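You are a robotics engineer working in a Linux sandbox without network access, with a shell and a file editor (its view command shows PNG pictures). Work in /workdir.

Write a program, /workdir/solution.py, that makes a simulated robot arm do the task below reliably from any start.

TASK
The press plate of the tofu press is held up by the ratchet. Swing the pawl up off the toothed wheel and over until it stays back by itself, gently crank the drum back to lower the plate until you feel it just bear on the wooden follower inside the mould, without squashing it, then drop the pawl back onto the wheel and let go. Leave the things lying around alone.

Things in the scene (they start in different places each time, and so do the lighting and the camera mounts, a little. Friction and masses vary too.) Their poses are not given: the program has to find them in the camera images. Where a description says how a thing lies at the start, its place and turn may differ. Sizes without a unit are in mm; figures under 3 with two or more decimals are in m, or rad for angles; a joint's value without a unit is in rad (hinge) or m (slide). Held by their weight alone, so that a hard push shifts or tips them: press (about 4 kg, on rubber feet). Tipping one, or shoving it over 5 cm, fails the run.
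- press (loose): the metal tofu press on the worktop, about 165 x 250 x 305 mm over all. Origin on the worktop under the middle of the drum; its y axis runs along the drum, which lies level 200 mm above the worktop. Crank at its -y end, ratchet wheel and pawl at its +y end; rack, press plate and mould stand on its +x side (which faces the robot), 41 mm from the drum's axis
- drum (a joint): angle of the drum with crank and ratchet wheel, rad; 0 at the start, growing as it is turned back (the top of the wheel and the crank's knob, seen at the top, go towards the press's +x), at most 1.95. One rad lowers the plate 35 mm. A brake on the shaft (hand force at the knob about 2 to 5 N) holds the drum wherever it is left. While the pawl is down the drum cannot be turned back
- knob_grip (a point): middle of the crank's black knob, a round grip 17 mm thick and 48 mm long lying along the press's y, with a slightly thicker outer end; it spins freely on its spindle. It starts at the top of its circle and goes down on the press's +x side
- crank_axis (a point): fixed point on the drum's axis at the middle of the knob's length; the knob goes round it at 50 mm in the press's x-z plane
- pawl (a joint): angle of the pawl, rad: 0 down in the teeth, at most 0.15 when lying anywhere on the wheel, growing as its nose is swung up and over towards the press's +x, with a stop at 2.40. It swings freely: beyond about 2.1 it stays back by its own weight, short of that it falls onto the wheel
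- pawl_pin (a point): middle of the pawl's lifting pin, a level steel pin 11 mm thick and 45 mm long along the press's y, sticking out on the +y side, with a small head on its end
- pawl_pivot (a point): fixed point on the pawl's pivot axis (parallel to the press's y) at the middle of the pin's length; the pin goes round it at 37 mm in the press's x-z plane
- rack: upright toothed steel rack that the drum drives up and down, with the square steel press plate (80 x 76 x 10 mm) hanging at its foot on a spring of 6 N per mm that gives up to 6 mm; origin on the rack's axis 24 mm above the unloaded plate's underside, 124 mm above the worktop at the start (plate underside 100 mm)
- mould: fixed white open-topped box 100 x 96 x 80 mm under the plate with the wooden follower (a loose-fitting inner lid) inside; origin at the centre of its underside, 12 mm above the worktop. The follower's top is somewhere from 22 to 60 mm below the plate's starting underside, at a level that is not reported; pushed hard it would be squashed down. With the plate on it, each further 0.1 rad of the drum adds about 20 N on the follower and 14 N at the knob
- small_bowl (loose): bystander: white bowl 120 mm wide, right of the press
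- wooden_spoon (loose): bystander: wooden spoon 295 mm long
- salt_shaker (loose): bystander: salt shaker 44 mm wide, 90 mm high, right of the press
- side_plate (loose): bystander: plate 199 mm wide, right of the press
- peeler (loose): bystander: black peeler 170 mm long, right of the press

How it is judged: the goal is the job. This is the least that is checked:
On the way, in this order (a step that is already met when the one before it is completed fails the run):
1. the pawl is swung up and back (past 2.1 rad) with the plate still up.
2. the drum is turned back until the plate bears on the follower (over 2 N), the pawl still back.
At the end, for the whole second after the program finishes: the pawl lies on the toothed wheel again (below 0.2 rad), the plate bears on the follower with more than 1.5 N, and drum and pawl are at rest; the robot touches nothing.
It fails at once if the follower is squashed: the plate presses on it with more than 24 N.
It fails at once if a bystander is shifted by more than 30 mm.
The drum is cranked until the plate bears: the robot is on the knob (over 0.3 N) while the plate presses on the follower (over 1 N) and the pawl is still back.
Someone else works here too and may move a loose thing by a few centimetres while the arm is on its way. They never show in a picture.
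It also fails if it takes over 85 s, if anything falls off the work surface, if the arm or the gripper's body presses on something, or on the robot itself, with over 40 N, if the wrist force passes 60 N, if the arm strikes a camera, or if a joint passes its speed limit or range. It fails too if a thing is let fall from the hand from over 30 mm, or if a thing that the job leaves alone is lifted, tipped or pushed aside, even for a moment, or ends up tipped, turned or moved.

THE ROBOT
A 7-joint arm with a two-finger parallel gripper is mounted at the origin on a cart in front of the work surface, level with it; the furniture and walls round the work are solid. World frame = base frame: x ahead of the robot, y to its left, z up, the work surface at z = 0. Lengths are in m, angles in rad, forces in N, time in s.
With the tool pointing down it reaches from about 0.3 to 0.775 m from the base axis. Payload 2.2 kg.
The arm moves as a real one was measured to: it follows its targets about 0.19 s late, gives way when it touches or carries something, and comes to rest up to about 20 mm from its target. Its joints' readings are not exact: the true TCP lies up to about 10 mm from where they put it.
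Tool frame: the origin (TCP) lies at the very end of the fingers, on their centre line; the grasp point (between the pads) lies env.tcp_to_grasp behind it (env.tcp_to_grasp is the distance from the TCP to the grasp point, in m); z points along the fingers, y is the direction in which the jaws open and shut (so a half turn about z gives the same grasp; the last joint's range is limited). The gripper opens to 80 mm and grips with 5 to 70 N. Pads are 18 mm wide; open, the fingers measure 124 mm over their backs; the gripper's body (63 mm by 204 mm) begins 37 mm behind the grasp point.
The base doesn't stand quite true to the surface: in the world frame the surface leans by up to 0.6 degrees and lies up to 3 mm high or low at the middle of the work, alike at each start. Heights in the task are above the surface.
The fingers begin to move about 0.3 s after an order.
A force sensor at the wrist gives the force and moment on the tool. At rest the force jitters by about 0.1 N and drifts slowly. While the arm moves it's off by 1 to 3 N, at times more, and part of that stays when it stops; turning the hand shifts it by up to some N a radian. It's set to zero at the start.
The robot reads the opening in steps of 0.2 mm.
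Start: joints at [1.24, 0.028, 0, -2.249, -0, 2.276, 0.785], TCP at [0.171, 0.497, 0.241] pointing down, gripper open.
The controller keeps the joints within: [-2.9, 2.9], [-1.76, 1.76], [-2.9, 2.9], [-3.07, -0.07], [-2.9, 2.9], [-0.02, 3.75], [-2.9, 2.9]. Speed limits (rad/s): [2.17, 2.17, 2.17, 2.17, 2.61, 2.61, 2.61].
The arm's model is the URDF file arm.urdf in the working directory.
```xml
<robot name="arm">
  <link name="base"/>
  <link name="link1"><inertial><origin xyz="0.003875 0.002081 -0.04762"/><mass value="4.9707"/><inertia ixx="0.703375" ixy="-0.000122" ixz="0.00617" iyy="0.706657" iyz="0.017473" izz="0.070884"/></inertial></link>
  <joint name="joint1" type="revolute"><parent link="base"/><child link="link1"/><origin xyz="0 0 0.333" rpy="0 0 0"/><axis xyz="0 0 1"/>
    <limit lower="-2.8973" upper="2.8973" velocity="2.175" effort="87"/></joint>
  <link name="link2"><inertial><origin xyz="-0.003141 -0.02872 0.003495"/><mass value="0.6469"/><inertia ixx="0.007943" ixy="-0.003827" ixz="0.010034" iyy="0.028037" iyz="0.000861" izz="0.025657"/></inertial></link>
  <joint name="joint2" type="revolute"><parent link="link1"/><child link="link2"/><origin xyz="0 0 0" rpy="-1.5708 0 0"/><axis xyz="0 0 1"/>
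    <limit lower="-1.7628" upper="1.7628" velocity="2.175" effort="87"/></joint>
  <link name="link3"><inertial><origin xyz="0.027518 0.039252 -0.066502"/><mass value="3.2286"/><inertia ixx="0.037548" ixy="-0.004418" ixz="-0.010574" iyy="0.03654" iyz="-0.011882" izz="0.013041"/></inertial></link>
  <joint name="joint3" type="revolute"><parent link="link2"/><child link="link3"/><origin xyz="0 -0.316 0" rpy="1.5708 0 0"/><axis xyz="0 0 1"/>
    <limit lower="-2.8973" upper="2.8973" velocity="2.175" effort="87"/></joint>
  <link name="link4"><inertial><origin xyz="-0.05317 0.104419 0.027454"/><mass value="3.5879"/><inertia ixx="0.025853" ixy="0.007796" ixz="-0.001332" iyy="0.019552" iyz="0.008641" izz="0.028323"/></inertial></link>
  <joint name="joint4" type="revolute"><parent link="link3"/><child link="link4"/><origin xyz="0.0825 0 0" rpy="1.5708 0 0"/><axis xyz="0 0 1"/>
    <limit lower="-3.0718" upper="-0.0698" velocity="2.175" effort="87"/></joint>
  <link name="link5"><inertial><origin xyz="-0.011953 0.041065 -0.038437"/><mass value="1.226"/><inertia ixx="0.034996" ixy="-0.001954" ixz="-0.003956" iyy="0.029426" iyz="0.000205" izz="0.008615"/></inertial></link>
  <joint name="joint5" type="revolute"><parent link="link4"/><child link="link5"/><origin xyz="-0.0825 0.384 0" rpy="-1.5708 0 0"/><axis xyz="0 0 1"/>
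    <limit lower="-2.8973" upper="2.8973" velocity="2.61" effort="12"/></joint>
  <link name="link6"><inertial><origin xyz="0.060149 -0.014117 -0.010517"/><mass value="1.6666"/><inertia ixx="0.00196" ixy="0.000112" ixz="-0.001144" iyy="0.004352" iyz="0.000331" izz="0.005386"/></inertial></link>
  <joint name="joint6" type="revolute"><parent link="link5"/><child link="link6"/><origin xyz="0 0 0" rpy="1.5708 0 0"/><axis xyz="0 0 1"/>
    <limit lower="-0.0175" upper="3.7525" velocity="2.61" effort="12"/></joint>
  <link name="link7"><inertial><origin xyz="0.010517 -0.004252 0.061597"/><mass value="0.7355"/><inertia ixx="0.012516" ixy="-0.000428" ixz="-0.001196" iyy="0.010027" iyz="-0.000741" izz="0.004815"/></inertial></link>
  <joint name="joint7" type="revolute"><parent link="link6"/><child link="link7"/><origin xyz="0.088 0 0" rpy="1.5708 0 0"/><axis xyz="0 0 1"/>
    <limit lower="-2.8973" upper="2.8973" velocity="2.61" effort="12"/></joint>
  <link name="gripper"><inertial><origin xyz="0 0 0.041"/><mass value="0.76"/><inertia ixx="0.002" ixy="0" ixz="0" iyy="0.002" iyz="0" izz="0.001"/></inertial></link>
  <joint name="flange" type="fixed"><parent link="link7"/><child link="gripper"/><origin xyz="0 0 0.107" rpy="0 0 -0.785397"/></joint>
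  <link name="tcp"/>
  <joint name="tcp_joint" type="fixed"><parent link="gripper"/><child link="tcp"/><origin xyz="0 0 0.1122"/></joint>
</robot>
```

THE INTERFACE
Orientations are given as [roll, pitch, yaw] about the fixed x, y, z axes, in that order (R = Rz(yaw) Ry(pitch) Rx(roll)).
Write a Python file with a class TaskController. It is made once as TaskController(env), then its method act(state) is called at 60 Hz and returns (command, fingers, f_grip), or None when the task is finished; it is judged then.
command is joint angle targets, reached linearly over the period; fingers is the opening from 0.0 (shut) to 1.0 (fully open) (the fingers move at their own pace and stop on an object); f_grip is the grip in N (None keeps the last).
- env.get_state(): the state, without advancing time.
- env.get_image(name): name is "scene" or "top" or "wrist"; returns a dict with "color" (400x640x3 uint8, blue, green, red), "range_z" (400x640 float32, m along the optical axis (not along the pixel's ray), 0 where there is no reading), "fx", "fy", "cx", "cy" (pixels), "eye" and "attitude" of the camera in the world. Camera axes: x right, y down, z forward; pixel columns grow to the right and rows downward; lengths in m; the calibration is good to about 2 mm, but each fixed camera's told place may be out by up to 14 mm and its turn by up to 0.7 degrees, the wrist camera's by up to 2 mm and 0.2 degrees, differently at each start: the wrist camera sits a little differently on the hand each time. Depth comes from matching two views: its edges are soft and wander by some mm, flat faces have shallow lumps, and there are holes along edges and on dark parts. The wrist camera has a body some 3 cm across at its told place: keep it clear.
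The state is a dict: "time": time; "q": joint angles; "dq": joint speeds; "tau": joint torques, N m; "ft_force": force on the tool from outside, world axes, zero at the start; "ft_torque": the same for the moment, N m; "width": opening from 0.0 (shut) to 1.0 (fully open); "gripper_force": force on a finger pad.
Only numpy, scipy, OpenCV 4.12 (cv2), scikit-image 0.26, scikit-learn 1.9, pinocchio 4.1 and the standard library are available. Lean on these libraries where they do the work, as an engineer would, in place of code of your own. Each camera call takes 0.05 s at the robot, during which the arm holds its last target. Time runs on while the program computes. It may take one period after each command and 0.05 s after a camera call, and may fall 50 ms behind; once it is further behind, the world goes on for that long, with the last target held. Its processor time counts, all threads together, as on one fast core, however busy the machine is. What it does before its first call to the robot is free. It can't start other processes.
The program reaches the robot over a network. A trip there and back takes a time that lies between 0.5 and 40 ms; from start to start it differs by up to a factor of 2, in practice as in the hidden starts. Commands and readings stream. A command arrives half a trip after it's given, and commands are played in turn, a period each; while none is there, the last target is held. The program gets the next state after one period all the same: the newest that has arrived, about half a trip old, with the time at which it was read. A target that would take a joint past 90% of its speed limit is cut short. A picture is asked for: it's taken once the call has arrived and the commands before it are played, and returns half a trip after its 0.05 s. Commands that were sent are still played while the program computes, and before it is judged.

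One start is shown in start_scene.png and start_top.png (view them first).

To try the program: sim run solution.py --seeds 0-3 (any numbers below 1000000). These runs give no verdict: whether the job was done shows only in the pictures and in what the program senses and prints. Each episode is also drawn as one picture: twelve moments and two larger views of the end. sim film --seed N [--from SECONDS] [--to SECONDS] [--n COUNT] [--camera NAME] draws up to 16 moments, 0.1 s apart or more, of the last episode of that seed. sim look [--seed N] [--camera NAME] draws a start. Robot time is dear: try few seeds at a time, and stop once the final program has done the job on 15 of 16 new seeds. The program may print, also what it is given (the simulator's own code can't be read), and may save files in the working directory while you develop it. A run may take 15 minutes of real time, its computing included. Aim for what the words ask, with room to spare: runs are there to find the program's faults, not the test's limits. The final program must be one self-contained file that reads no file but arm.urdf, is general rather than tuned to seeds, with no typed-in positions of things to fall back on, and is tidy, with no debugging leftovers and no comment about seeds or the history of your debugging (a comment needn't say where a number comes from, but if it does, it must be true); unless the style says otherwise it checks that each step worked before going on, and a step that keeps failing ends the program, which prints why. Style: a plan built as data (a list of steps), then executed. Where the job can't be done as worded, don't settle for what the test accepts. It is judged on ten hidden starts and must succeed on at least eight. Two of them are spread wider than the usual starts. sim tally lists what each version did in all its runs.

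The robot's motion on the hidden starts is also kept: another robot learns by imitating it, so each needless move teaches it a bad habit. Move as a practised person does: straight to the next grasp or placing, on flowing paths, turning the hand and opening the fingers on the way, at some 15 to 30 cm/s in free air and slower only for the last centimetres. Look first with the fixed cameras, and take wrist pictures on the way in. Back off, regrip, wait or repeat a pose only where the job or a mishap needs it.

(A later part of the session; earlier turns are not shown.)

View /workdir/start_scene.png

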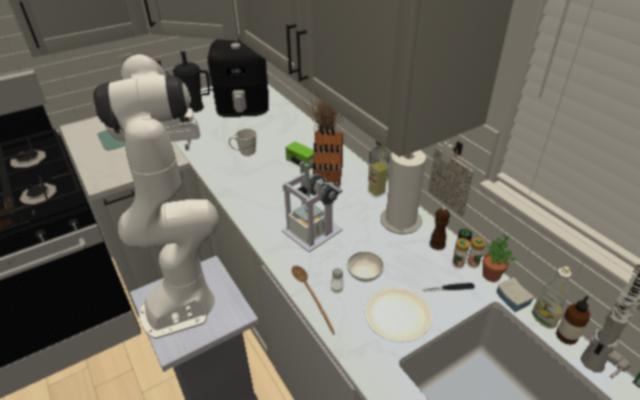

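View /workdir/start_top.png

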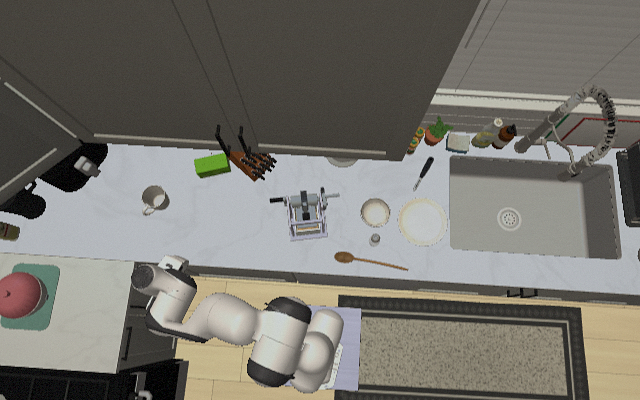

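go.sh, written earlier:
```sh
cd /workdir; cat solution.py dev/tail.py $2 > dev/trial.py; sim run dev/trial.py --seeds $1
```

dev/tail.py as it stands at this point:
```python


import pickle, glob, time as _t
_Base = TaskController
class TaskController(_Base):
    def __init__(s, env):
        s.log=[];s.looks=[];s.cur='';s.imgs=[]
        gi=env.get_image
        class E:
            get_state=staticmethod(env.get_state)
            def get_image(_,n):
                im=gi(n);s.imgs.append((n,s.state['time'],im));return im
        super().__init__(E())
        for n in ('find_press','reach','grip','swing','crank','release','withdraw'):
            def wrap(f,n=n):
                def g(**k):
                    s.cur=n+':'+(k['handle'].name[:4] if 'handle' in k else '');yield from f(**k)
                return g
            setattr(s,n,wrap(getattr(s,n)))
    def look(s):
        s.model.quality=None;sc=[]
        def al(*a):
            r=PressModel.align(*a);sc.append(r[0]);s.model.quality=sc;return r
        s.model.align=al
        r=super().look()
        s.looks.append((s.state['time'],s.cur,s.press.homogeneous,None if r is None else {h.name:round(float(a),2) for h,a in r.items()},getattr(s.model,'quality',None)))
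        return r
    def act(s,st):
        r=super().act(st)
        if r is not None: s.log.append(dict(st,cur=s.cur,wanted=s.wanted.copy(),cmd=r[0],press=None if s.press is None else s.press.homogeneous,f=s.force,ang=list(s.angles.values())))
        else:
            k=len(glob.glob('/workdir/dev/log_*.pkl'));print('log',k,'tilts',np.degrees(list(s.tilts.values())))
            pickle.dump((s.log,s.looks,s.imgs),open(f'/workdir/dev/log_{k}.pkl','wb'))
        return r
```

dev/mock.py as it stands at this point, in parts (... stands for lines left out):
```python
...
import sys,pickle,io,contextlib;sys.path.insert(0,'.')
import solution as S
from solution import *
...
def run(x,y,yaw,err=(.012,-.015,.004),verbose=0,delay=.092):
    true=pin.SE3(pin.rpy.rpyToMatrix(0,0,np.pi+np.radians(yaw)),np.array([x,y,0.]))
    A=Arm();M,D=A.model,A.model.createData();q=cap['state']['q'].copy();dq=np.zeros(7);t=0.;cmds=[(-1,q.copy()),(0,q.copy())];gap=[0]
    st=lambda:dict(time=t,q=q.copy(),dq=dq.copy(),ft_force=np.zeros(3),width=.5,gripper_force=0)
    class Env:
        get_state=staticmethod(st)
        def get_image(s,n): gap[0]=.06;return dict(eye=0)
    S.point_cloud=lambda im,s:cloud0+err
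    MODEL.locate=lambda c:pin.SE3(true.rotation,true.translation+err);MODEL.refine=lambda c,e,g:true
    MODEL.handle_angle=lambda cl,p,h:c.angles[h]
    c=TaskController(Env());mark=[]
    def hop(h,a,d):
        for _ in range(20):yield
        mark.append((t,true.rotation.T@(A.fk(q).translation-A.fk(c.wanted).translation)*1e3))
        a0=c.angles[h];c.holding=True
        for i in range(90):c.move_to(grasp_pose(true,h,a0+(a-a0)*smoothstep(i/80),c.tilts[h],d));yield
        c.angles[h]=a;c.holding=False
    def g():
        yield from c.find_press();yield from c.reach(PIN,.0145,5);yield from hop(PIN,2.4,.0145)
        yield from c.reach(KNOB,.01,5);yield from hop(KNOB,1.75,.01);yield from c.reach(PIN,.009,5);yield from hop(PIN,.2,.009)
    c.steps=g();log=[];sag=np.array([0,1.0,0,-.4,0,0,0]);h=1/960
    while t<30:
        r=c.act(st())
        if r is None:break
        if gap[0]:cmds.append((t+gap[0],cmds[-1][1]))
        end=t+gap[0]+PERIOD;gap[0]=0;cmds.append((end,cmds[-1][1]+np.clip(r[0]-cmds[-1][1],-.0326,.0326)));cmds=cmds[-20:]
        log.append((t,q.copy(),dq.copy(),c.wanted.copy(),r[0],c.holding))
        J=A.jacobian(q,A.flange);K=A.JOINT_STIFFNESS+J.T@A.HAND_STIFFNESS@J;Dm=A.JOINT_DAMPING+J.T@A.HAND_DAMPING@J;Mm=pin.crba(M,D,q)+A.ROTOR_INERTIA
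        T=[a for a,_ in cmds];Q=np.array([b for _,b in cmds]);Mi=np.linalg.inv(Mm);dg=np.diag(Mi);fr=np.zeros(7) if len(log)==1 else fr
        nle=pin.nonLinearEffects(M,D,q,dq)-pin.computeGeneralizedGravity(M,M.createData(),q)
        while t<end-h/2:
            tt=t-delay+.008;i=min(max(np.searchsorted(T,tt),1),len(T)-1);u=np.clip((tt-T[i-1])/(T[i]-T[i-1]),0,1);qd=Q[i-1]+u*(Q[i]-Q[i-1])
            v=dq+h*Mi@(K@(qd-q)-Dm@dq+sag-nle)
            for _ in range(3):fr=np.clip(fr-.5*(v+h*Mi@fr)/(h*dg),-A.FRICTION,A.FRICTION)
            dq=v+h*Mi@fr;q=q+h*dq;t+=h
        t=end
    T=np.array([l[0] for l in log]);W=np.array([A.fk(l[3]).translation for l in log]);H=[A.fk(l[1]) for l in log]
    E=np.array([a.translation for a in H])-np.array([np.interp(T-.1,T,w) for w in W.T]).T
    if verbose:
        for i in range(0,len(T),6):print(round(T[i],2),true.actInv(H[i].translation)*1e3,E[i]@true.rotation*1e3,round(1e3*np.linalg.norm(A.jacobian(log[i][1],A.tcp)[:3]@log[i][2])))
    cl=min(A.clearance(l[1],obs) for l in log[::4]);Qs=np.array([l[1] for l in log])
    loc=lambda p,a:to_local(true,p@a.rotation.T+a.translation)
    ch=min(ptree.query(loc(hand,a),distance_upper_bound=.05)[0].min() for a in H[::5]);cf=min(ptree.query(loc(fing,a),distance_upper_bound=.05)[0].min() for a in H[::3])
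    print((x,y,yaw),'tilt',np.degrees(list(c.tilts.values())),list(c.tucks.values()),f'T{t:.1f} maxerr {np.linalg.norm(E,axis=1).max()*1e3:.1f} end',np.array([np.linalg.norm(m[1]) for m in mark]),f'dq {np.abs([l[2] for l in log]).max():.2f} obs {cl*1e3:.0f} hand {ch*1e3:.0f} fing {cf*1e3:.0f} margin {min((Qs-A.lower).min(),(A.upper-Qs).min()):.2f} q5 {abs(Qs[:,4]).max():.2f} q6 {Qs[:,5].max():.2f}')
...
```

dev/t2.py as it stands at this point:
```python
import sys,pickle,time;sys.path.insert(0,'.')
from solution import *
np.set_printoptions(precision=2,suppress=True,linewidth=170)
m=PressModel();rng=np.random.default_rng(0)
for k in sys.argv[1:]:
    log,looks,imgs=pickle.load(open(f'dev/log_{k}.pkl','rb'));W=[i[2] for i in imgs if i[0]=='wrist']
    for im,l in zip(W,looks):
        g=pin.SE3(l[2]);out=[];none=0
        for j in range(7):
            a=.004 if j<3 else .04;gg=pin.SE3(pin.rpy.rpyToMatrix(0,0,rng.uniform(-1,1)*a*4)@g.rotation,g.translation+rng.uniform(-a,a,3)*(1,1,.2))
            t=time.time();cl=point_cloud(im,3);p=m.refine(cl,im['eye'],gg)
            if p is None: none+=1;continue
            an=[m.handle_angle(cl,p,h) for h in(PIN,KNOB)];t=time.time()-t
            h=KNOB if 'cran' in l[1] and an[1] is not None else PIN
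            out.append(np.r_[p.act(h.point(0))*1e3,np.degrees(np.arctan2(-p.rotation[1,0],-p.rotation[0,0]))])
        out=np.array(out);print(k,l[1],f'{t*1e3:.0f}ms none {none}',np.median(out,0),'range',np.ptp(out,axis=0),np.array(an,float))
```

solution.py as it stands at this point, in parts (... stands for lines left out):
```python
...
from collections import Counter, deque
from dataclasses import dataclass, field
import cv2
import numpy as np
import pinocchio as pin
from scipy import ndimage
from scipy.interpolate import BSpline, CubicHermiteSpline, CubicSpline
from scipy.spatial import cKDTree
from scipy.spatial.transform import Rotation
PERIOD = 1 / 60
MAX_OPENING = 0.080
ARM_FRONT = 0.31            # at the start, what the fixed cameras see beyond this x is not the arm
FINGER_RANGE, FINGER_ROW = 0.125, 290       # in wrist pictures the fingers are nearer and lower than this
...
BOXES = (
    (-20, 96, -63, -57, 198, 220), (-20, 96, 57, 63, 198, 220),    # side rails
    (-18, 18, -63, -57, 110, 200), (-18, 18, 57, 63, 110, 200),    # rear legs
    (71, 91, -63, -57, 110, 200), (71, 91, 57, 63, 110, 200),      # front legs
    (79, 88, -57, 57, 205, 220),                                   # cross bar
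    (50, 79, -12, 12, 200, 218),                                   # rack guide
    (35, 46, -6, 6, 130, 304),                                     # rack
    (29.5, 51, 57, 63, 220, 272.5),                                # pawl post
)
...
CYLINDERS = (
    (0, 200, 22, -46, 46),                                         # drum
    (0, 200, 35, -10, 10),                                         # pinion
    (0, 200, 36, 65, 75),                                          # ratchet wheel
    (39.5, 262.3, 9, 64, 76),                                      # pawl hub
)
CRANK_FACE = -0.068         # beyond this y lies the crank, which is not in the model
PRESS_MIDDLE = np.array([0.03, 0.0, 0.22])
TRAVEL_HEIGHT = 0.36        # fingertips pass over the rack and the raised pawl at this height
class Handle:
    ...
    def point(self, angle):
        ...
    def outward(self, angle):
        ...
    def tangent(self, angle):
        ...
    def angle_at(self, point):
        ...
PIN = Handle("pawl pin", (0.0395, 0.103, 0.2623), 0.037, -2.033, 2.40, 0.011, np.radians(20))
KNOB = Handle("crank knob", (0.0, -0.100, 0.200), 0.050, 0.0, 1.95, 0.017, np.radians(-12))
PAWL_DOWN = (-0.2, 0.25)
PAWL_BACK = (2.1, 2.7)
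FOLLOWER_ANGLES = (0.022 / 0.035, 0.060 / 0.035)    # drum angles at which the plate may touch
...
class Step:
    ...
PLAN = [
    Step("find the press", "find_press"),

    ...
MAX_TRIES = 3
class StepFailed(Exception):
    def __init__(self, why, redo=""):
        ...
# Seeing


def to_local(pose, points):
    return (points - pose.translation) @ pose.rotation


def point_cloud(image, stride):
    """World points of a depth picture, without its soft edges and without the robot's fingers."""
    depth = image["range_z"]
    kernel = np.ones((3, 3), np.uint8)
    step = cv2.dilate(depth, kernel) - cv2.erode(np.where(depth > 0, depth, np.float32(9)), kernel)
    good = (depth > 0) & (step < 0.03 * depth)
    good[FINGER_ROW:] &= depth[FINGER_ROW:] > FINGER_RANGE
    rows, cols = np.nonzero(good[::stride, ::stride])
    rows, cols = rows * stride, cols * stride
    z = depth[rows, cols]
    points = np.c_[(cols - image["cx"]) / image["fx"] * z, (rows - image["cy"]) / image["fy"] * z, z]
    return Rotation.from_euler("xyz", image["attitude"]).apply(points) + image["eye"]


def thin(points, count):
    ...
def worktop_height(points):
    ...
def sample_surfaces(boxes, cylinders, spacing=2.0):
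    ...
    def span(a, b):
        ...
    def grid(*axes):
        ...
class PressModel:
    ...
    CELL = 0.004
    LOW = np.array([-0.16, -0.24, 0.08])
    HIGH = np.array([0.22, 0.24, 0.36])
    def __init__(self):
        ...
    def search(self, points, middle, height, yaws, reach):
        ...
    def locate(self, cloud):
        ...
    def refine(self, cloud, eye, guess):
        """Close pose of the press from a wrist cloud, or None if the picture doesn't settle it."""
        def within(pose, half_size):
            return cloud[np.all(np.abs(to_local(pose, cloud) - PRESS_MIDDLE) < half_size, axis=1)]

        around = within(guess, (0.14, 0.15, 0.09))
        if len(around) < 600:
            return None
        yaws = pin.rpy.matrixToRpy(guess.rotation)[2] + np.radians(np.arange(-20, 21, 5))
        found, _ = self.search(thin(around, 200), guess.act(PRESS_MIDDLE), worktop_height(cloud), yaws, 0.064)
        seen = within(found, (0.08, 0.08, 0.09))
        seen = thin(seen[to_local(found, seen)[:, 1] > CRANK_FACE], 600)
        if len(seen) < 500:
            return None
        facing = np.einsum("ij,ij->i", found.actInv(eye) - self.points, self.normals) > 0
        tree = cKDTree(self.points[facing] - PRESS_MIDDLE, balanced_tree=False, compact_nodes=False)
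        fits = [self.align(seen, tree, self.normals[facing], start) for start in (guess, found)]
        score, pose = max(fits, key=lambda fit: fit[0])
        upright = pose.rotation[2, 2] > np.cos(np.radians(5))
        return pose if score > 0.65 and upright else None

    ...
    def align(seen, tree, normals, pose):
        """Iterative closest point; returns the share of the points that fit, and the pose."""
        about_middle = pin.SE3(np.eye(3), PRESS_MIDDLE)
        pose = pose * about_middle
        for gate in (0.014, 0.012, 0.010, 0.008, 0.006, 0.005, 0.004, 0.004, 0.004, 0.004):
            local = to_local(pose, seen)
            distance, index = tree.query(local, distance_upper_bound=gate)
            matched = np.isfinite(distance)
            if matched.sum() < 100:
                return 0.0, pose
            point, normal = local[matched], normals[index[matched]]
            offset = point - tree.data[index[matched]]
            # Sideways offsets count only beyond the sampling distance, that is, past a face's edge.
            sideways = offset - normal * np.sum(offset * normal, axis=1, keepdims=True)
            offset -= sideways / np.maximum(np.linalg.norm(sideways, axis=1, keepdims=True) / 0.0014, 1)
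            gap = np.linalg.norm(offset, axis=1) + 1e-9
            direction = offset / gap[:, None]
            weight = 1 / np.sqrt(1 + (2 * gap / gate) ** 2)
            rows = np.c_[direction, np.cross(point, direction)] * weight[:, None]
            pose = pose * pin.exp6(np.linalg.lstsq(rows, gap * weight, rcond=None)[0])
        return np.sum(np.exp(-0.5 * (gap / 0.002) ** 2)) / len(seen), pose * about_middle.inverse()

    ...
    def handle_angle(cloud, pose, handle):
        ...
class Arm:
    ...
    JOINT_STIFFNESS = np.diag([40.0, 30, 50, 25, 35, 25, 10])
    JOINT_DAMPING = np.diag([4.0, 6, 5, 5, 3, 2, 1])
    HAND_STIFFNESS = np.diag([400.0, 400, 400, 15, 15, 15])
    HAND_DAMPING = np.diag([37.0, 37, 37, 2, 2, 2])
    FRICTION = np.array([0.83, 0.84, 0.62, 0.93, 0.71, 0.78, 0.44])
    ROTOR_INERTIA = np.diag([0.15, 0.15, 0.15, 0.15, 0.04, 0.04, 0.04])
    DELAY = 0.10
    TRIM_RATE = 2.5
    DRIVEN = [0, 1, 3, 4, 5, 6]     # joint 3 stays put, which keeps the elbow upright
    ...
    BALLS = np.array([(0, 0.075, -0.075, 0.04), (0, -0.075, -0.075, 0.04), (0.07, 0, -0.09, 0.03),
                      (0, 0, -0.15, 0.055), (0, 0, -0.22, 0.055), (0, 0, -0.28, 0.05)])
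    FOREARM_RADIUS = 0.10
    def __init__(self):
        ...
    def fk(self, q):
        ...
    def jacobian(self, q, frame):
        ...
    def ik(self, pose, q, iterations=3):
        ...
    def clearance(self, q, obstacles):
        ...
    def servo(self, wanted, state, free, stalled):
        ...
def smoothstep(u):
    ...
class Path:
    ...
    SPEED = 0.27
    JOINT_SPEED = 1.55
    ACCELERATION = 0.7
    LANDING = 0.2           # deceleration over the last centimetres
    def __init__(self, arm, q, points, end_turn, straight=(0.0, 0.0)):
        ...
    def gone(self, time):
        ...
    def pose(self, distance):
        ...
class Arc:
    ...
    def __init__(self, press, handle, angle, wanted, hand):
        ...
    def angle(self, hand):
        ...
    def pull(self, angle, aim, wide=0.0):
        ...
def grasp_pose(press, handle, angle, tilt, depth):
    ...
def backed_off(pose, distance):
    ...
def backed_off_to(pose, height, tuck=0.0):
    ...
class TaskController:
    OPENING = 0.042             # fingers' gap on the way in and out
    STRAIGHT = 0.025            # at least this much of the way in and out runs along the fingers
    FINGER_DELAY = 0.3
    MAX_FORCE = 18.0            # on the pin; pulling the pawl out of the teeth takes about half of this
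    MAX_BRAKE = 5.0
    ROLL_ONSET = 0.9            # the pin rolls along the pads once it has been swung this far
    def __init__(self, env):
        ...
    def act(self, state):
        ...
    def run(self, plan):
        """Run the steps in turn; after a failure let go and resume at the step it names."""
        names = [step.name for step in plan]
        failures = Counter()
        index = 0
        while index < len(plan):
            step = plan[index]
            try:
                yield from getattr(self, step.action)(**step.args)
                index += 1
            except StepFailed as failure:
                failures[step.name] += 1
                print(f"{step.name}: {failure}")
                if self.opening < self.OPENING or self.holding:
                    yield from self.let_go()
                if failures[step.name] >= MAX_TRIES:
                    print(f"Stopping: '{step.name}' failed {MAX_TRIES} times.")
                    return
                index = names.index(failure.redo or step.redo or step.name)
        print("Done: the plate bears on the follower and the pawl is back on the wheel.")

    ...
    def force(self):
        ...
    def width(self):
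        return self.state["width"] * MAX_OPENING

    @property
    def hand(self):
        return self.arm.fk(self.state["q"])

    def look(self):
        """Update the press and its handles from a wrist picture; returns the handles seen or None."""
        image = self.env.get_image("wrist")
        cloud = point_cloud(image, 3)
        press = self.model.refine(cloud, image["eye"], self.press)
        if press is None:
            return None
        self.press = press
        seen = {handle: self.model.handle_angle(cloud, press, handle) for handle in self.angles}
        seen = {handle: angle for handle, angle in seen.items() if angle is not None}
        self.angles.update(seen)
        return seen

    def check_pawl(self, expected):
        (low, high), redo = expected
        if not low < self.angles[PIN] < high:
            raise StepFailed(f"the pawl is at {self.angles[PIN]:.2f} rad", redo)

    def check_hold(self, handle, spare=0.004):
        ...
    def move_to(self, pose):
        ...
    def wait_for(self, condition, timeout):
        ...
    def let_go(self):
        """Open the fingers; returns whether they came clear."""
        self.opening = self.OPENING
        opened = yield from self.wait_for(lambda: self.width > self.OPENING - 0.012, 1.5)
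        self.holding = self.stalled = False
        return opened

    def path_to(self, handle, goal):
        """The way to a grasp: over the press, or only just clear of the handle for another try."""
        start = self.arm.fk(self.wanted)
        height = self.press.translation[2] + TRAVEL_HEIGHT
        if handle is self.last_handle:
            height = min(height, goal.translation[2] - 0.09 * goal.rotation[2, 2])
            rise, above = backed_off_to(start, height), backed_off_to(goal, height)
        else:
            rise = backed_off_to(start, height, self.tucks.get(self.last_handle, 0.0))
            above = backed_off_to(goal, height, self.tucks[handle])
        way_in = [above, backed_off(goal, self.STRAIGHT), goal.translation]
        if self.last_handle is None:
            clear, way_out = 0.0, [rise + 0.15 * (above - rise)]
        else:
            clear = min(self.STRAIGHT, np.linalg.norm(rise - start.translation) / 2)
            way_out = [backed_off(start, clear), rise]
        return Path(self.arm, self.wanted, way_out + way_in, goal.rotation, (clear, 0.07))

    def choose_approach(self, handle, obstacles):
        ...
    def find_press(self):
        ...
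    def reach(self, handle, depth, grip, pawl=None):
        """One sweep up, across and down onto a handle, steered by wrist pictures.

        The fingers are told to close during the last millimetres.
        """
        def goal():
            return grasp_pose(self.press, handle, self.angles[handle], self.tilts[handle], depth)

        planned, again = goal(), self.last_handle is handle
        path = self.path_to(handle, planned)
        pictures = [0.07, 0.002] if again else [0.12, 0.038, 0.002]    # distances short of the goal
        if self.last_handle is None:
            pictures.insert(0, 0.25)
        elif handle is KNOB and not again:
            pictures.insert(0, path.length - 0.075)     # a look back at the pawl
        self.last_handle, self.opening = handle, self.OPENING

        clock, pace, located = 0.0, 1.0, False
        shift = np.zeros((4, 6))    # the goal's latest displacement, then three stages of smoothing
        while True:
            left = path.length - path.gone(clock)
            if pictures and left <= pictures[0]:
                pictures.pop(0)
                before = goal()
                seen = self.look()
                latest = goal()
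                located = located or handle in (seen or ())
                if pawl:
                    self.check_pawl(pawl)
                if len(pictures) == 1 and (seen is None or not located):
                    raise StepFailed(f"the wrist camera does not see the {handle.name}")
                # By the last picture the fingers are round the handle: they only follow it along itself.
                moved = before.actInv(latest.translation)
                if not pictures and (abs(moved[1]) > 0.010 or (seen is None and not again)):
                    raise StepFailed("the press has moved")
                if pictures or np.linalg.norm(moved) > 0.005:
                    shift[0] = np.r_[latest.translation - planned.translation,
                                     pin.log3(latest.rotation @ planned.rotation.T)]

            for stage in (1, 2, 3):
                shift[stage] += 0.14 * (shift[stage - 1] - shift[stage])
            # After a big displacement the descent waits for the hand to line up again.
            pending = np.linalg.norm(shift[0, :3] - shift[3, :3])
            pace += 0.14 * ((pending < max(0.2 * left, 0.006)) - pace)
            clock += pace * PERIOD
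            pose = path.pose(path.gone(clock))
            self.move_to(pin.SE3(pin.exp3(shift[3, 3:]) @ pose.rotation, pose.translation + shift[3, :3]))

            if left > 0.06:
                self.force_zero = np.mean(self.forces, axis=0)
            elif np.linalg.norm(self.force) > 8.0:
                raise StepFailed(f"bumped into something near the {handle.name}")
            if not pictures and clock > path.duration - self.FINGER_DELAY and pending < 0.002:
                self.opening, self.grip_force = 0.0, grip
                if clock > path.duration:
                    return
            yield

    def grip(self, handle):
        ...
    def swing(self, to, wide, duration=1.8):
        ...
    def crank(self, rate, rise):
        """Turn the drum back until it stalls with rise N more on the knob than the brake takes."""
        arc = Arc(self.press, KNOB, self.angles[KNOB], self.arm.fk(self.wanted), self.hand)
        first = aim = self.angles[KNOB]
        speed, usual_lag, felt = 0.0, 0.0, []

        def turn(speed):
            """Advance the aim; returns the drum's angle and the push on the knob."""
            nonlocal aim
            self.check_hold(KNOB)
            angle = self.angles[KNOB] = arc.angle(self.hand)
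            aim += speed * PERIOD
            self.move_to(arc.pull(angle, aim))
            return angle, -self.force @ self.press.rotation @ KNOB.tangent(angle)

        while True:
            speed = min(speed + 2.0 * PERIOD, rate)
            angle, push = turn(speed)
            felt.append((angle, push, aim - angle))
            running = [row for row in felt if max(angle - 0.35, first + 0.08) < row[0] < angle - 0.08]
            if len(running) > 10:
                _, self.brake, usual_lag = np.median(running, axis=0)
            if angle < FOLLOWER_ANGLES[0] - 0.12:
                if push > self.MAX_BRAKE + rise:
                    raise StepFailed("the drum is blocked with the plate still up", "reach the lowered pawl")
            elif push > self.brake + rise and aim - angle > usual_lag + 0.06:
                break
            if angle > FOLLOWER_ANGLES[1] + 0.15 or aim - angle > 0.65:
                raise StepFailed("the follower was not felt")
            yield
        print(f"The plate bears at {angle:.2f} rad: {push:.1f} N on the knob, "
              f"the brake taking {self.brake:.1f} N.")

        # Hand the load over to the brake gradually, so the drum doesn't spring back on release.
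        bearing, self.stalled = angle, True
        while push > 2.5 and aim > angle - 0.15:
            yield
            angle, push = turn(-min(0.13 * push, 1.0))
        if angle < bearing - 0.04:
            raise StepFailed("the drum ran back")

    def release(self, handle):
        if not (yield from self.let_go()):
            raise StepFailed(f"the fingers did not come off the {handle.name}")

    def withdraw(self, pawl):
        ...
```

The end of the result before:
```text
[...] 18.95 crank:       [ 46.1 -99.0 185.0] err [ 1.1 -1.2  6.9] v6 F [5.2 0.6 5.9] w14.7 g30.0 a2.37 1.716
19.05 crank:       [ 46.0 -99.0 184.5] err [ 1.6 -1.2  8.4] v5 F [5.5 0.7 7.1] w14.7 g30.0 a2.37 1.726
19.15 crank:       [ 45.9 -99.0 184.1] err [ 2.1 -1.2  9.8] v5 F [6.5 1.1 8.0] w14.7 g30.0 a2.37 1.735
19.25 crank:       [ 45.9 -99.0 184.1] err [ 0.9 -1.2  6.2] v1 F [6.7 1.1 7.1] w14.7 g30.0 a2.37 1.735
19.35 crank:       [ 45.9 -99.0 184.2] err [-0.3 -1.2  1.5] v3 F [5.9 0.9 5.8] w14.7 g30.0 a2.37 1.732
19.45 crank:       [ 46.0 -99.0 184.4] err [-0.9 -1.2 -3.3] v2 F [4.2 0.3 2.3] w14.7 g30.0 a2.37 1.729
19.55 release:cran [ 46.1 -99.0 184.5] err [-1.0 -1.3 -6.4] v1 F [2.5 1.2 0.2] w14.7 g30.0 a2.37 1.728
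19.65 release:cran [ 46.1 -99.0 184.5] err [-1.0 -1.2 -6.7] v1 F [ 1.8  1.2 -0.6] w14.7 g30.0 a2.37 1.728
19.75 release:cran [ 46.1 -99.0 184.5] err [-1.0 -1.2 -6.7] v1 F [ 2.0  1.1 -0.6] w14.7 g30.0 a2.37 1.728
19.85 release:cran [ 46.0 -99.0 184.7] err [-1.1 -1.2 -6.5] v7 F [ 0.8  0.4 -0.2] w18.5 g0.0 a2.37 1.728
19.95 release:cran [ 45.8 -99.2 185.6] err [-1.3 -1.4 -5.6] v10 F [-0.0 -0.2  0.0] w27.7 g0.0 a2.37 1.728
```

```bash
cd /workdir; python - <<'E'
exec(open('dev/ed.py').read())
rep('''                if self.opening < self.OPENING or self.holding:
                    yield from self.let_go()
''','''                yield from self.free_hand()
''')
rep('''    def path_to(''','''    def free_hand(self):
        """After a failure: let go of what is held. Empty fingers stay shut, so as not to shove anything."""
        if self.opening == 0.0 and (yield from self.wait_for(lambda: self.width < 0.003, 0.15)):
            self.holding = self.stalled = False
        else:
            yield from self.let_go()

    def path_to(''')
between("    def look(self):","        if press is None:",'''    def photograph(self):
        """The cloud of a wrist picture, and the pose of the press in it or None."""
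        image = self.env.get_image("wrist")
        cloud = point_cloud(image, 3)
        return cloud, self.model.refine(cloud, image["eye"], self.press)

    def look(self):
        """Update the press and its handles from a wrist picture; returns the handles seen or None."""
        cloud, press = self.photograph()
''')
rep('''    def check_pawl(''','''    def glance(self, handle, noise):
        """With the hand at a handle: how far the press has been moved, or None if that can't be seen.

        So close a picture tells little about height, so only a level move greater than noise counts.
        """
        _, press = self.photograph()
        if press is None:
            return None
        point = handle.point(self.angles[handle])
        moved = (press.act(point) - self.press.act(point)) * (1, 1, 0)
        if np.linalg.norm(moved) < noise:
            return np.zeros(3)
        self.press = pin.SE3(self.press.rotation, self.press.translation + moved)
        return moved

    def check_pawl(''')
rep("        self.last_handle, self.opening = handle, self.OPENING\n","        self.last_handle = handle\n")
between("            if pictures and left <= pictures[0]:","            for stage in",'''            if pictures and left < path.length - 0.01:
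                self.opening = self.OPENING
            if pictures and left <= pictures[0]:
                pictures.pop(0)
                if pictures:
                    seen = self.look()
                    located = located or handle in (seen or ())
                    if pawl:
                        self.check_pawl(pawl)
                    if len(pictures) == 1 and (seen is None or not located):
                        raise StepFailed(f"the wrist camera does not see the {handle.name}")
                else:
                    # The fingers are now round the handle, and can follow it only a little sideways.
                    moved = self.glance(handle, noise=0.006)
                    lost = moved is None and not again
                    if lost or (moved is not None and abs(moved @ planned.rotation[:, 1]) > 0.010):
                        raise StepFailed("the press has moved")
                latest = goal()
                shift[0] = np.r_[latest.translation - planned.translation,
                                 pin.log3(latest.rotation @ planned.rotation.T)]

''')
between('        print(f"The plate bears','\n        # Hand the load','''        bearing, load = angle, push
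''')
rep("        bearing, self.stalled = angle, True\n","        self.stalled = True\n")
rep('''            raise StepFailed("the drum ran back")
''','''            raise StepFailed("the drum ran back")
        moved = self.glance(KNOB, noise=0.010)
        if moved is not None and moved.any():
            raise StepFailed("the press has moved, so what was felt may not be the follower")
        print(f"The plate bears at {bearing:.2f} rad: {load:.1f} N on the knob, "
              f"the brake taking {self.brake:.1f} N.")
''')
save()
t=open('dev/tail.py').read()
t=t.replace("    def act(s,st):",'''    def glance(s,h,noise):
        ph=s.photograph
        def p():
            c,P=ph();pt=h.point(s.angles[h]);print('glance',s.cur,None if P is None else ((P.act(pt)-s.press.act(pt))*1e3).round(1));return c,P
        s.photograph=p;r=super().glance(h,noise);del s.photograph;return r
    def act(s,st):''')
open('dev/tail.py','w').write(t)
E
sed -i 's/MODEL.handle_angle=/MODEL.handle_angle=/' dev/mock.py; OMP_NUM_THREADS=1 python dev/mock.py .5 .15 10 | tail -1; for s in 210 214 103 204; do bash dev/go.sh $s-$s | grep -v picture; done
```

```text
(0.5, 0.15, 10.0) tilt [15.0 15.0] [0.04, 0.0] T15.8 maxerr 14.0 end [1.9 1.7 1.4] dq 1.62 obs 51 hand 13 fing 13 margin 0.40 q5 0.65 q6 2.60
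seed 210: ran (27.38 s, 0.09 s of it while the program computed)
  peaks (forces smoothed over 0.04 s; joint_speed as a share of its limit): {'wrist_N': 11.31, 'joint_speed': 0.62}; upsets: ['press was moved 23 mm at 14.4 s']
  printed:
    glance reach:pawl [-0.1  0.9  0.3]
    glance reach:cran [-1.5  0.4 -0.8]
    crank until the plate bears: the crank knob is not in the fingers (12.2 mm)
    glance reach:cran [ -1.4   0.9 -17.1]
    glance crank: None
    The plate bears at 1.72 rad: 8.2 N on the knob, the brake taking 3.5 N.
    glance reach:pawl [-0.5  0.6 -0.1]
    Done: the plate bears on the follower and the pawl is back on the wheel.
    log 16 tilts [15. 15.]
1 run
seed 214: ran (26.98 s, 0.14 s of it while the program computed)
  peaks (forces smoothed over 0.04 s; joint_speed as a share of its limit): {'wrist_N': 12.92, 'joint_speed': 0.63}; upsets: ['press was moved 24 mm at 13.2 s']
  printed:
    glance reach:pawl [0.4 1.4 0.3]
    glance reach:cran [-2.1  0.3 -1. ]
    crank until the plate bears: the crank knob is not in the fingers (10.6 mm)
    glance reach:cran None
    glance crank: None
    The plate bears at 1.24 rad: 7.4 N on the knob, the brake taking 2.8 N.
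    glance reach:pawl [-0.6  1.2  0.1]
    Done: the plate bears on the follower and the pawl is back on the wheel.
    log 17 tilts [15. 15.]
1 run
seed 103: ran (23.36 s, 0.07 s of it while the program computed)
  peaks (forces smoothed over 0.04 s; joint_speed as a share of its limit): {'wrist_N': 16.61, 'joint_speed': 0.63}; upsets: ['press was moved 18 mm at 3.7 s']
  printed:
    glance reach:pawl [ -0.4 -16.7   1. ]
    glance reach:cran [-1.5  0.2 -1. ]
    glance crank: [-3.5  0.8 -1.4]
    The plate bears at 0.83 rad: 8.5 N on the knob, the brake taking 4.0 N.
    glance reach:pawl [ 0.1  0.8 -0.1]
    Done: the plate bears on the follower and the pawl is back on the wheel.
    log 18 tilts [20. 15.]
1 run
seed 204: ran (24.12 s, 0.06 s of it while the program computed)
  peaks (forces smoothed over 0.04 s; joint_speed as a share of its limit): {'wrist_N': 10.3, 'joint_speed': 0.63}
  printed:
    glance reach:pawl [-0.6  1.   0.3]
    glance reach:cran [-2.4 -0.3 -0.5]
    glance crank: None
    The plate bears at 1.73 rad: 7.3 N on the knob, the brake taking 2.7 N.
    glance reach:pawl [-0.5  1.   0.1]
    Done: the plate bears on the follower and the pawl is back on the wheel.
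    log 19 tilts [15. 15.]
1 run
```

```bash
cd /workdir; python - <<'E'
exec(open('dev/ed.py').read())
between("        moved = self.glance(KNOB","        print(f\"The plate bears","")
rep("def glance(self, handle, noise):","def glance(self, handle):")
rep("so only a level move greater than noise counts.","so only a clear, level move counts.")
rep('''        point = handle.point(self.angles[handle])
        moved = (press.act(point) - self.press.act(point)) * (1, 1, 0)
        if np.linalg.norm(moved) < noise:''','''        moved = level_move(self.press, press, handle.point(self.angles[handle]))
        if np.linalg.norm(moved) < 0.006:''')
rep("self.glance(handle, noise=0.006)","self.glance(handle)")
rep("def point_cloud(",'''def level_move(before, after, point):
    """The horizontal move of a point of the press between two of its poses."""
    return (after.act(point) - before.act(point)) * (1, 1, 0)


def point_cloud(''')
rep('''    def check_pawl(''','''    def look_back(self, handle):
        """On leaving a handle, see how it was left. A moved press may have passed for the follower."""
        before = self.press
        self.look()
        moved = level_move(before, self.press, handle.point(self.angles[handle]))
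        if handle is KNOB and np.linalg.norm(moved) > 0.010:
            raise StepFailed("the press has moved since the knob was gripped", "reach the knob")

    def check_pawl(''')
between("        pictures = [0.07, 0.002] if again","        clock, pace, located",'''        leaving, self.last_handle = None if again else self.last_handle, handle
        pictures = [0.07, 0.002] if again else [0.12, 0.038, 0.002]    # distances short of the goal
        if not (again or leaving):
            pictures.insert(0, 0.25)

''')
between("            left = path.length - path.gone(clock)\n","            for stage in",'''            gone = path.gone(clock)
            left = path.length - gone
            if pictures and gone > 0.01:
                self.opening = self.OPENING
            if leaving and gone > 0.075:
                self.look_back(leaving)
                leaving = None
            elif len(pictures) > 1 and left <= pictures[0]:
                pictures.pop(0)
                seen = self.look()
                located = located or handle in (seen or ())
                if len(pictures) == 1 and (seen is None or not located):
                    raise StepFailed(f"the wrist camera does not see the {handle.name}")
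            elif pictures and left <= pictures[0]:
                # The fingers are now round the handle, and can follow it only a little sideways.
                pictures.pop(0)
                moved = self.glance(handle)
                lost = moved is None and not again
                if lost or (moved is not None and abs(moved @ planned.rotation[:, 1]) > 0.010):
                    raise StepFailed("the press has moved")
            if pawl:
                self.check_pawl(pawl)

            latest = goal()
            shift[0] = np.r_[latest.translation - planned.translation,
                             pin.log3(latest.rotation @ planned.rotation.T)]
''')
save()
t=open('dev/tail.py').read()
t=t.replace("def glance(s,h,noise):","def glance(s,h):").replace("glance(h,noise)","glance(h)").replace("    def act(s,st):",'''    def look_back(s,h):
        b=s.press;super().look_back(h);print('back',h.name,(level_move(b,s.press,h.point(s.angles[h]))*1e3).round(1),b is s.press,np.round(list(s.angles.values()),2))
    def act(s,st):''')
open('dev/tail.py','w').write(t)
E
grep -n "def reach" -A62 solution.py
```

```text
692:    def reach(self, handle, depth, grip, pawl=None):
693-        """One sweep up, across and down onto a handle, steered by wrist pictures.
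694-
695-        The fingers are told to close during the last millimetres.
696-        """
697-        def goal():
698-            return grasp_pose(self.press, handle, self.angles[handle], self.tilts[handle], depth)
699-
700-        planned, again = goal(), self.last_handle is handle
701-        path = self.path_to(handle, planned)
702-        leaving, self.last_handle = None if again else self.last_handle, handle
703-        pictures = [0.07, 0.002] if again else [0.12, 0.038, 0.002]    # distances short of the goal
704-        if not (again or leaving):
705-            pictures.insert(0, 0.25)
706-
707-        clock, pace, located = 0.0, 1.0, False
708-        shift = np.zeros((4, 6))    # the goal's latest displacement, then three stages of smoothing
709-        while True:
710-            gone = path.gone(clock)
711-            left = path.length - gone
712-            if pictures and gone > 0.01:
713-                self.opening = self.OPENING
714-            if leaving and gone > 0.075:
715-                self.look_back(leaving)
716-                leaving = None
717-            elif len(pictures) > 1 and left <= pictures[0]:
718-                pictures.pop(0)
719-                seen = self.look()
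720-                located = located or handle in (seen or ())
721-                if len(pictures) == 1 and (seen is None or not located):
722-                    raise StepFailed(f"the wrist camera does not see the {handle.name}")
723-            elif pictures and left <= pictures[0]:
724-                # The fingers are now round the handle, and can follow it only a little sideways.
725-                pictures.pop(0)
726-                moved = self.glance(handle)
727-                lost = moved is None and not again
728-                if lost or (moved is not None and abs(moved @ planned.rotation[:, 1]) > 0.010):
729-                    raise StepFailed("the press has moved")
730-            if pawl:
731-                self.check_pawl(pawl)
732-
733-            latest = goal()
734-            shift[0] = np.r_[latest.translation - planned.translation,
735-                             pin.log3(latest.rotation @ planned.rotation.T)]
736-            for stage in (1, 2, 3):
737-                shift[stage] += 0.14 * (shift[stage - 1] - shift[stage])
738-            # After a big displacement the descent waits for the hand to line up again.
739-            pending = np.linalg.norm(shift[0, :3] - shift[3, :3])
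740-            pace += 0.14 * ((pending < max(0.2 * left, 0.006)) - pace)
741-            clock += pace * PERIOD
742-            pose = path.pose(path.gone(clock))
743-            self.move_to(pin.SE3(pin.exp3(shift[3, 3:]) @ pose.rotation, pose.translation + shift[3, :3]))
744-
745-            if left > 0.06:
746-                self.force_zero = np.mean(self.forces, axis=0)
747-            elif np.linalg.norm(self.force) > 8.0:
748-                raise StepFailed(f"bumped into something near the {handle.name}")
749-            if not pictures and clock > path.duration - self.FINGER_DELAY and pending < 0.002:
750-                self.opening, self.grip_force = 0.0, grip
751-                if clock > path.duration:
752-                    return
753-            yield
754-
```

```bash
cd /workdir; python - <<'E'
exec(open('dev/ed.py').read())
rep('''        planned, again = goal(), self.last_handle is handle
        path = self.path_to(handle, planned)
        leaving, self.last_handle = None if again else self.last_handle, handle
''','''        planned = goal()
        again = handle is self.last_handle and np.linalg.norm(planned.actInv(self.hand.translation)) < 0.14
        leaving = None if again else self.last_handle
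        path = self.path_to(handle, planned, again)
        self.last_handle = handle
''')
rep("def path_to(self, handle, goal):","def path_to(self, handle, goal, again):")
rep("        if handle is self.last_handle:\n            height","        if again:\n            height")
save()
E
OMP_NUM_THREADS=1 python dev/mock.py .5 .15 10 | tail -1; for s in 214 203; do bash dev/go.sh $s-$s | grep -v picture; done; python dev/sum.py 20 21; awk 'length>110' solution.py
```

```text
(0.5, 0.15, 10.0) tilt [15.0 15.0] [0.04, 0.0] T15.9 maxerr 18.7 end [1.9 1.7 1.4] dq 1.62 obs 51 hand 13 fing 13 margin 0.40 q5 0.65 q6 2.60
seed 214: ran (26.84 s)
  peaks (forces smoothed over 0.04 s; joint_speed as a share of its limit): {'wrist_N': 12.72, 'joint_speed': 0.63}; upsets: ['press was moved 24 mm at 13.1 s']
  printed:
    glance reach:pawl [0.2 1.4 0.4]
    back pawl pin [-0.3 -0.8  0. ] False [2.36 0.  ]
    glance reach:cran [-1.5  0.4 -0.6]
    crank until the plate bears: the crank knob is not in the fingers (10.6 mm)
    glance reach:cran None
    The plate bears at 1.23 rad: 7.1 N on the knob, the brake taking 2.5 N.
    back crank knob [0. 0. 0.] True [2.36 1.23]
    glance reach:pawl [-0.4  1.4  0.3]
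    Done: the plate bears on the follower and the pawl is back on the wheel.
    log 20 tilts [15. 15.]
1 run
seed 203: ran (24.53 s, 0.1 s of it while the program computed)
  peaks (forces smoothed over 0.04 s; joint_speed as a share of its limit): {'wrist_N': 16.16, 'joint_speed': 0.64}
  printed:
    glance reach:pawl [0.  0.4 0.1]
    back pawl pin [ 0.7 -1.3 -0. ] False [ 2.37 -0.01]
    glance reach:cran [-2.1 -0.3 -1. ]
    The plate bears at 1.41 rad: 9.3 N on the knob, the brake taking 3.9 N.
    back crank knob [-1.7  1.4  0. ] False [2.37 1.41]
    glance reach:pawl [-0.3  0.6  0.4]
    Done: the plate bears on the follower and the pawl is back on the wheel.
    log 21 tilts [40. 15.]
1 run
--- 20 top [493.0  27.7] 3 looks [(506, 30, 5), (502, 24, 5), (501, 27, 5), (502, 25, 5), (510, 37, 6), (508, 39, 6), (524, 20, 6), None, (518, 6, 5), (515, 5, 5), (515, 5, 5)]
  pawl [None, 0.0, 0.01, 2.36, None, None, None, None, 2.38, 2.38, 0.09] minscore 0.63
  swing maxF 11.1 end angle 2.32 depth~1 minw 10.6 grip F 4.4
  crank run 2.6 [2.2,3.1] peak 3.2 |F| 7.7 amax 0.787 aend 0.787 stall travel 0.766
  crank run 2.3 [-3.8,2.8] peak 7.8 |F| 12.4 amax 1.238 aend 1.232 stall travel 0.030
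  release push [ 2.3  1.2  0.5  0.3  0.0 -0.5]
  swing maxF 6.1 end angle 0.27 depth~14 minw 10.6 grip F 2.5
--- 21 top [450.8 239.2] 47 looks [(478, 203, 40), (473, 196, 39), (474, 197, 39), (473, 196, 39), (479, 211, 40), (478, 213, 40), (477, 215, 41), (476, 196, 40), (474, 197, 40), (475, 196, 39)]
  pawl [None, 0.01, 0.0, 2.37, None, None, None, 2.38, 2.37, 0.02] minscore 0.75
  swing maxF 10.4 end angle 2.37 depth~4 minw 10.2 grip F 1.4
  crank run 4.0 [3.6,5.0] peak 10.3 |F| 16.6 amax 1.420 aend 1.413 stall travel 0.036
  release push [ 2.4  0.8  0.0 -0.1 -0.1  0.1]
  swing maxF 3.0 end angle 0.30 depth~19 minw 9.2 grip F 0.4
```

```bash
cd /workdir; cat > dev/t4.py <<'E'
import sys,pickle;sys.path.insert(0,'.')
from solution import *
np.set_printoptions(precision=2,suppress=True,linewidth=170)
m=PressModel();T=cKDTree(m.points);rows=[]
for k,ts in((20,(14.5,21)),(15,(15,17)),(16,(15,17)),(17,(14,16)),(21,(14,18))):
    log,looks,imgs=pickle.load(open(f'dev/log_{k}.pkl','rb'))
    for n,t,im in imgs:
        if n=='wrist' and ts[0]<t<ts[1]:
            i=next(i for i,l in enumerate(log) if l['time']>t+.05);g=pin.SE3(log[i]['press']);res=[]
            def al(*a):r=PressModel.align(*a);res.append(r);return r
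            m.align=al;cl=point_cloud(im,3);p=m.refine(cl,im['eye'],g)
            if not res:print(k,t,'early');continue
            sc,P=max(res,key=lambda r:r[0]);print(k,round(t,1),p is not None,np.array([r[0] for r in res]),'lean',np.degrees(np.arccos(P.rotation[2,2])).round(1),(P.translation-g.translation)*1e3)
            L=to_local(P,cl);s=np.all(abs(L-PRESS_MIDDLE)<(.08,.08,.09),1)&(L[:,1]>CRANK_FACE);d=T.query(L[s])[0]
            c=im['color'].copy();q=(cl[s]-im['eye'])@Rotation.from_euler('xyz',im['attitude']).as_matrix()
            for a,b in zip(q,d):cv2.circle(c,(int(a[0]/a[2]*im['fx']+im['cx']),int(a[1]/a[2]*im['fy']+im['cy'])),1,(0,0,255) if b>.003 else (0,200,0),-1)
            cv2.putText(c,f'{k} {t:.1f} {sc:.2f}',(5,20),0,.7,(255,0,0),2);rows.append(c)
rows=rows[:6];cv2.imwrite('dev/a.png',np.vstack([np.hstack(rows[i:i+2]) for i in(0,2,4)]))
E
python dev/t4.py
```

View /workdir/dev/a.png

```text
20 15.3 False [0.58 0.57] lean 10.7 [-16.05 -20.    11.56]
20 19.2 False [0.63 0.46] lean 1.1 [-2.65  1.3  -0.99]
20 20.3 True [0.84 0.84] lean 1.8 [-0.33  0.04 -0.09]
20 20.8 True [0.84 0.84] lean 1.6 [-0.  0. -0.]
15 16.0 True [0.75 0.68] lean 1.6 [0.91 0.18 0.14]
16 15.5 True [0.76 0.74] lean 1.4 [0.   0.03 0.02]
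16 16.5 True [0.86 0.73] lean 0.7 [ -4.34   2.25 -18.54]
17 14.3 True [0.92 0.92] lean 1.6 [ 0.15  0.23 -0.02]
17 15.4 False [0.57 0.58] lean 8.6 [ -2.75 -16.7   13.23]
21 16.5 False [0.64 0.4 ] lean 1.4 [ 0.15 -0.28  0.19]
21 17.8 True [0.85 0.85] lean 1.9 [-0.05 -0.27  0.02]
```

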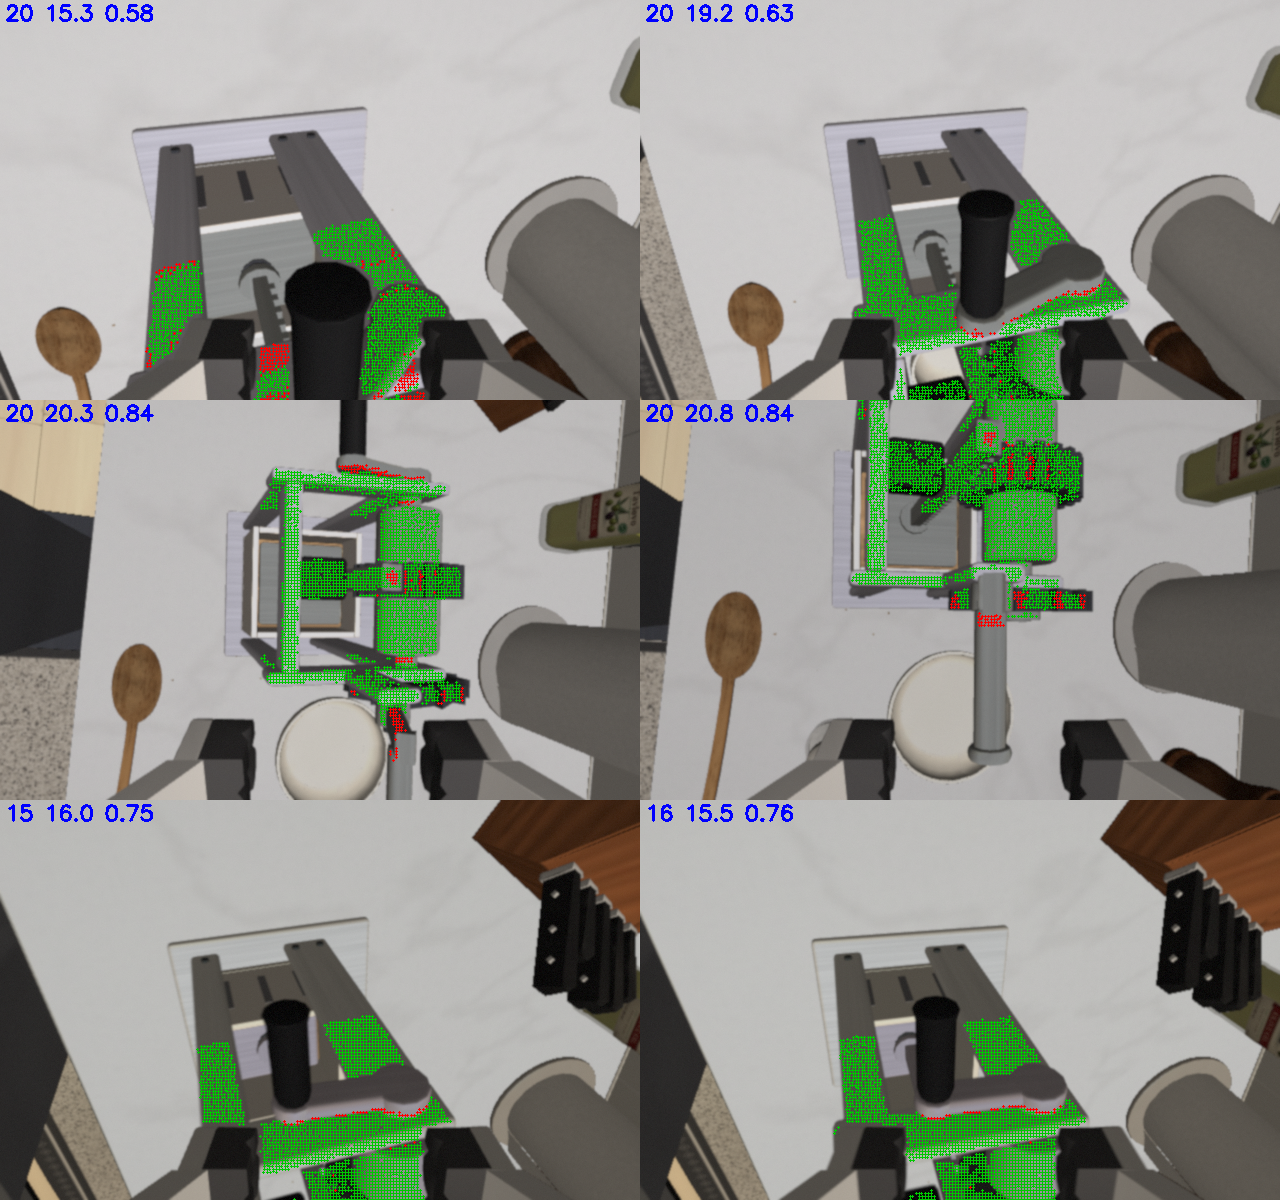

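```bash
cd /workdir; python - <<'E'
exec(open('dev/ed.py').read())
between("        def within(pose, half_size):","        if len(around) < 600","        around = cloud[np.all(np.abs(to_local(guess, cloud) - PRESS_MIDDLE) < (0.14, 0.15, 0.09), axis=1)]\n")
between("        seen = within(found","        facing = ","        seen = thin(around, 900)\n")
rep('''"""Iterative closest point; returns the share of the points that fit, and the pose."""''','''"""Iterative closest point; returns the share of the points on the press that fit, and the pose."""''')
rep('''            local = to_local(pose, seen)
            distance, index''','''            local = to_local(pose, seen)
            local = local[np.all(np.abs(local[:, :2]) < 0.08, axis=1) & (local[:, 1] > CRANK_FACE)]
            distance, index''')
rep("if matched.sum() < 100:","if matched.sum() < 150:")
rep("/ len(seen), pose * about_middle.inverse()","/ len(local), pose * about_middle.inverse()")
save()
E
cat > dev/t5.py <<'E'
import sys,pickle,time;sys.path.insert(0,'.')
from solution import *
np.set_printoptions(precision=1,suppress=True,linewidth=170)
m=PressModel();rng=np.random.default_rng(0)
for k in sys.argv[1:]:
    log,looks,imgs=pickle.load(open(f'dev/log_{k}.pkl','rb'));out=[]
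    for n,t,im in imgs:
        if n!='wrist':continue
        l=next((l for l in log if l['time']>t+.05),log[-1]);g=pin.SE3(l['press']);cl=point_cloud(im,3);pt=(KNOB if im['eye'][1]>g.translation[1]+.08 else PIN).point(0);r=[]
        for j in range(6):
            a=.002 if j<2 else .03;res=[]
            def al(*x):q=PressModel.align(*x);res.append(q[0]);return q
            m.align=al
            p=m.refine(cl,im['eye'],pin.SE3(pin.rpy.rpyToMatrix(0,0,rng.uniform(-1,1)*a*3)@g.rotation,g.translation+rng.uniform(-a,a,3)*(1,1,.2)))
            r.append(np.nan if p is None else np.linalg.norm(level_move(g,p,pt))*1e3)
            if j==0:sc=max(res,default=0)
        r=np.array(r);out.append(f'{t:.0f}s:{sc:.2f}'+('' if np.all(r<4) else str(r)))
    print(k,*out)
E
export OMP_NUM_THREADS=1; python dev/t5.py 10 12 13 & python dev/t5.py 14 15 16 & python dev/t5.py 17 18 19 & python dev/t5.py 20 21 2; wait
```

```text
20 2s:0.88 3s:0.86 4s:0.82 4s:0.81 8s:0.88 9s:0.91 9s:0.93 10s:0.96 14s:0.91 15s:0.97[8.1 7.3 nan nan nan nan] 19s:0.94[1.3 1.3 1.3 1.2 nan nan] 20s:0.84 21s:0.85 21s:0.84 25s:0.82
21 2s:0.91 3s:0.89 4s:0.89 4s:0.85 8s:0.86 9s:0.91 9s:0.94 10s:0.96 16s:0.93[0.3 0.1 0.1 0.1 nan 0.2] 18s:0.85 18s:0.85 19s:0.83 23s:0.87
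2 2s:0.89 2s:0.84 3s:0.83[10.8 10.8 10.8 10.8 10.7 10.8] 4s:0.83 4s:0.81[9.1 9.1 9.1 9.2 8.9 9.1] 5s:0.83 6s:0.81 10s:0.87 11s:0.92 11s:0.94
10 2s:0.89 3s:0.86 3s:0.83 4s:0.82 8s:0.87 9s:0.93 9s:0.94 10s:0.96 18s:0.86 19s:0.88 19s:0.86 23s:0.82
12 2s:0.90 2s:0.83 3s:0.82 3s:0.72 4s:0.84 5s:0.82 9s:0.88 10s:0.92 10s:0.93 11s:0.96 19s:0.85 19s:0.85 20s:0.84 24s:0.82
13 2s:0.90 3s:0.87 3s:0.82 4s:0.83 8s:0.88 9s:0.91 10s:0.94 10s:0.96 17s:0.85 17s:0.86 18s:0.86 22s:0.83
17 3s:0.88 3s:0.85 4s:0.82 4s:0.81 8s:0.88 9s:0.91 9s:0.93 10s:0.96 14s:0.92 15s:0.96[8.2 8.7 7.4 nan nan nan] 18s:0.97[7.  8.1 nan nan nan nan] 20s:0.84 21s:0.86 21s:0.85 26s:0.81
18 2s:0.89 3s:0.85 3s:0.83 4s:0.82 8s:0.89 9s:0.91 9s:0.93 10s:0.95 15s:0.97 17s:0.86 17s:0.87 18s:0.87 22s:0.82
19 2s:0.89 2s:0.85 3s:0.82 4s:0.81 7s:0.88 8s:0.91 9s:0.94 9s:0.96 15s:0.97[nan 4.4 3.4 3.5 5.9 nan] 18s:0.86 18s:0.85 19s:0.84 23s:0.82
14 3s:0.89 3s:0.89 4s:0.90 4s:0.88 7s:0.86 8s:0.89 11s:0.84 13s:0.92 13s:0.93 14s:0.95 21s:0.84 22s:0.83 22s:0.82 27s:0.89
15 2s:0.87 3s:0.84 3s:0.81 4s:0.81 7s:0.86 8s:0.91 9s:0.94 9s:0.96 16s:0.94 17s:0.97[0.4 2.1 nan 2.5 0.2 1.7] 22s:0.87 22s:0.86 23s:0.85 27s:0.81
16 2s:0.87 3s:0.84 3s:0.81 4s:0.81 7s:0.86 8s:0.92 9s:0.94 9s:0.96 15s:0.93 16s:0.96 19s:0.96[nan nan nan nan nan 3.9] 21s:0.86 21s:0.86 22s:0.84 26s:0.82
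```

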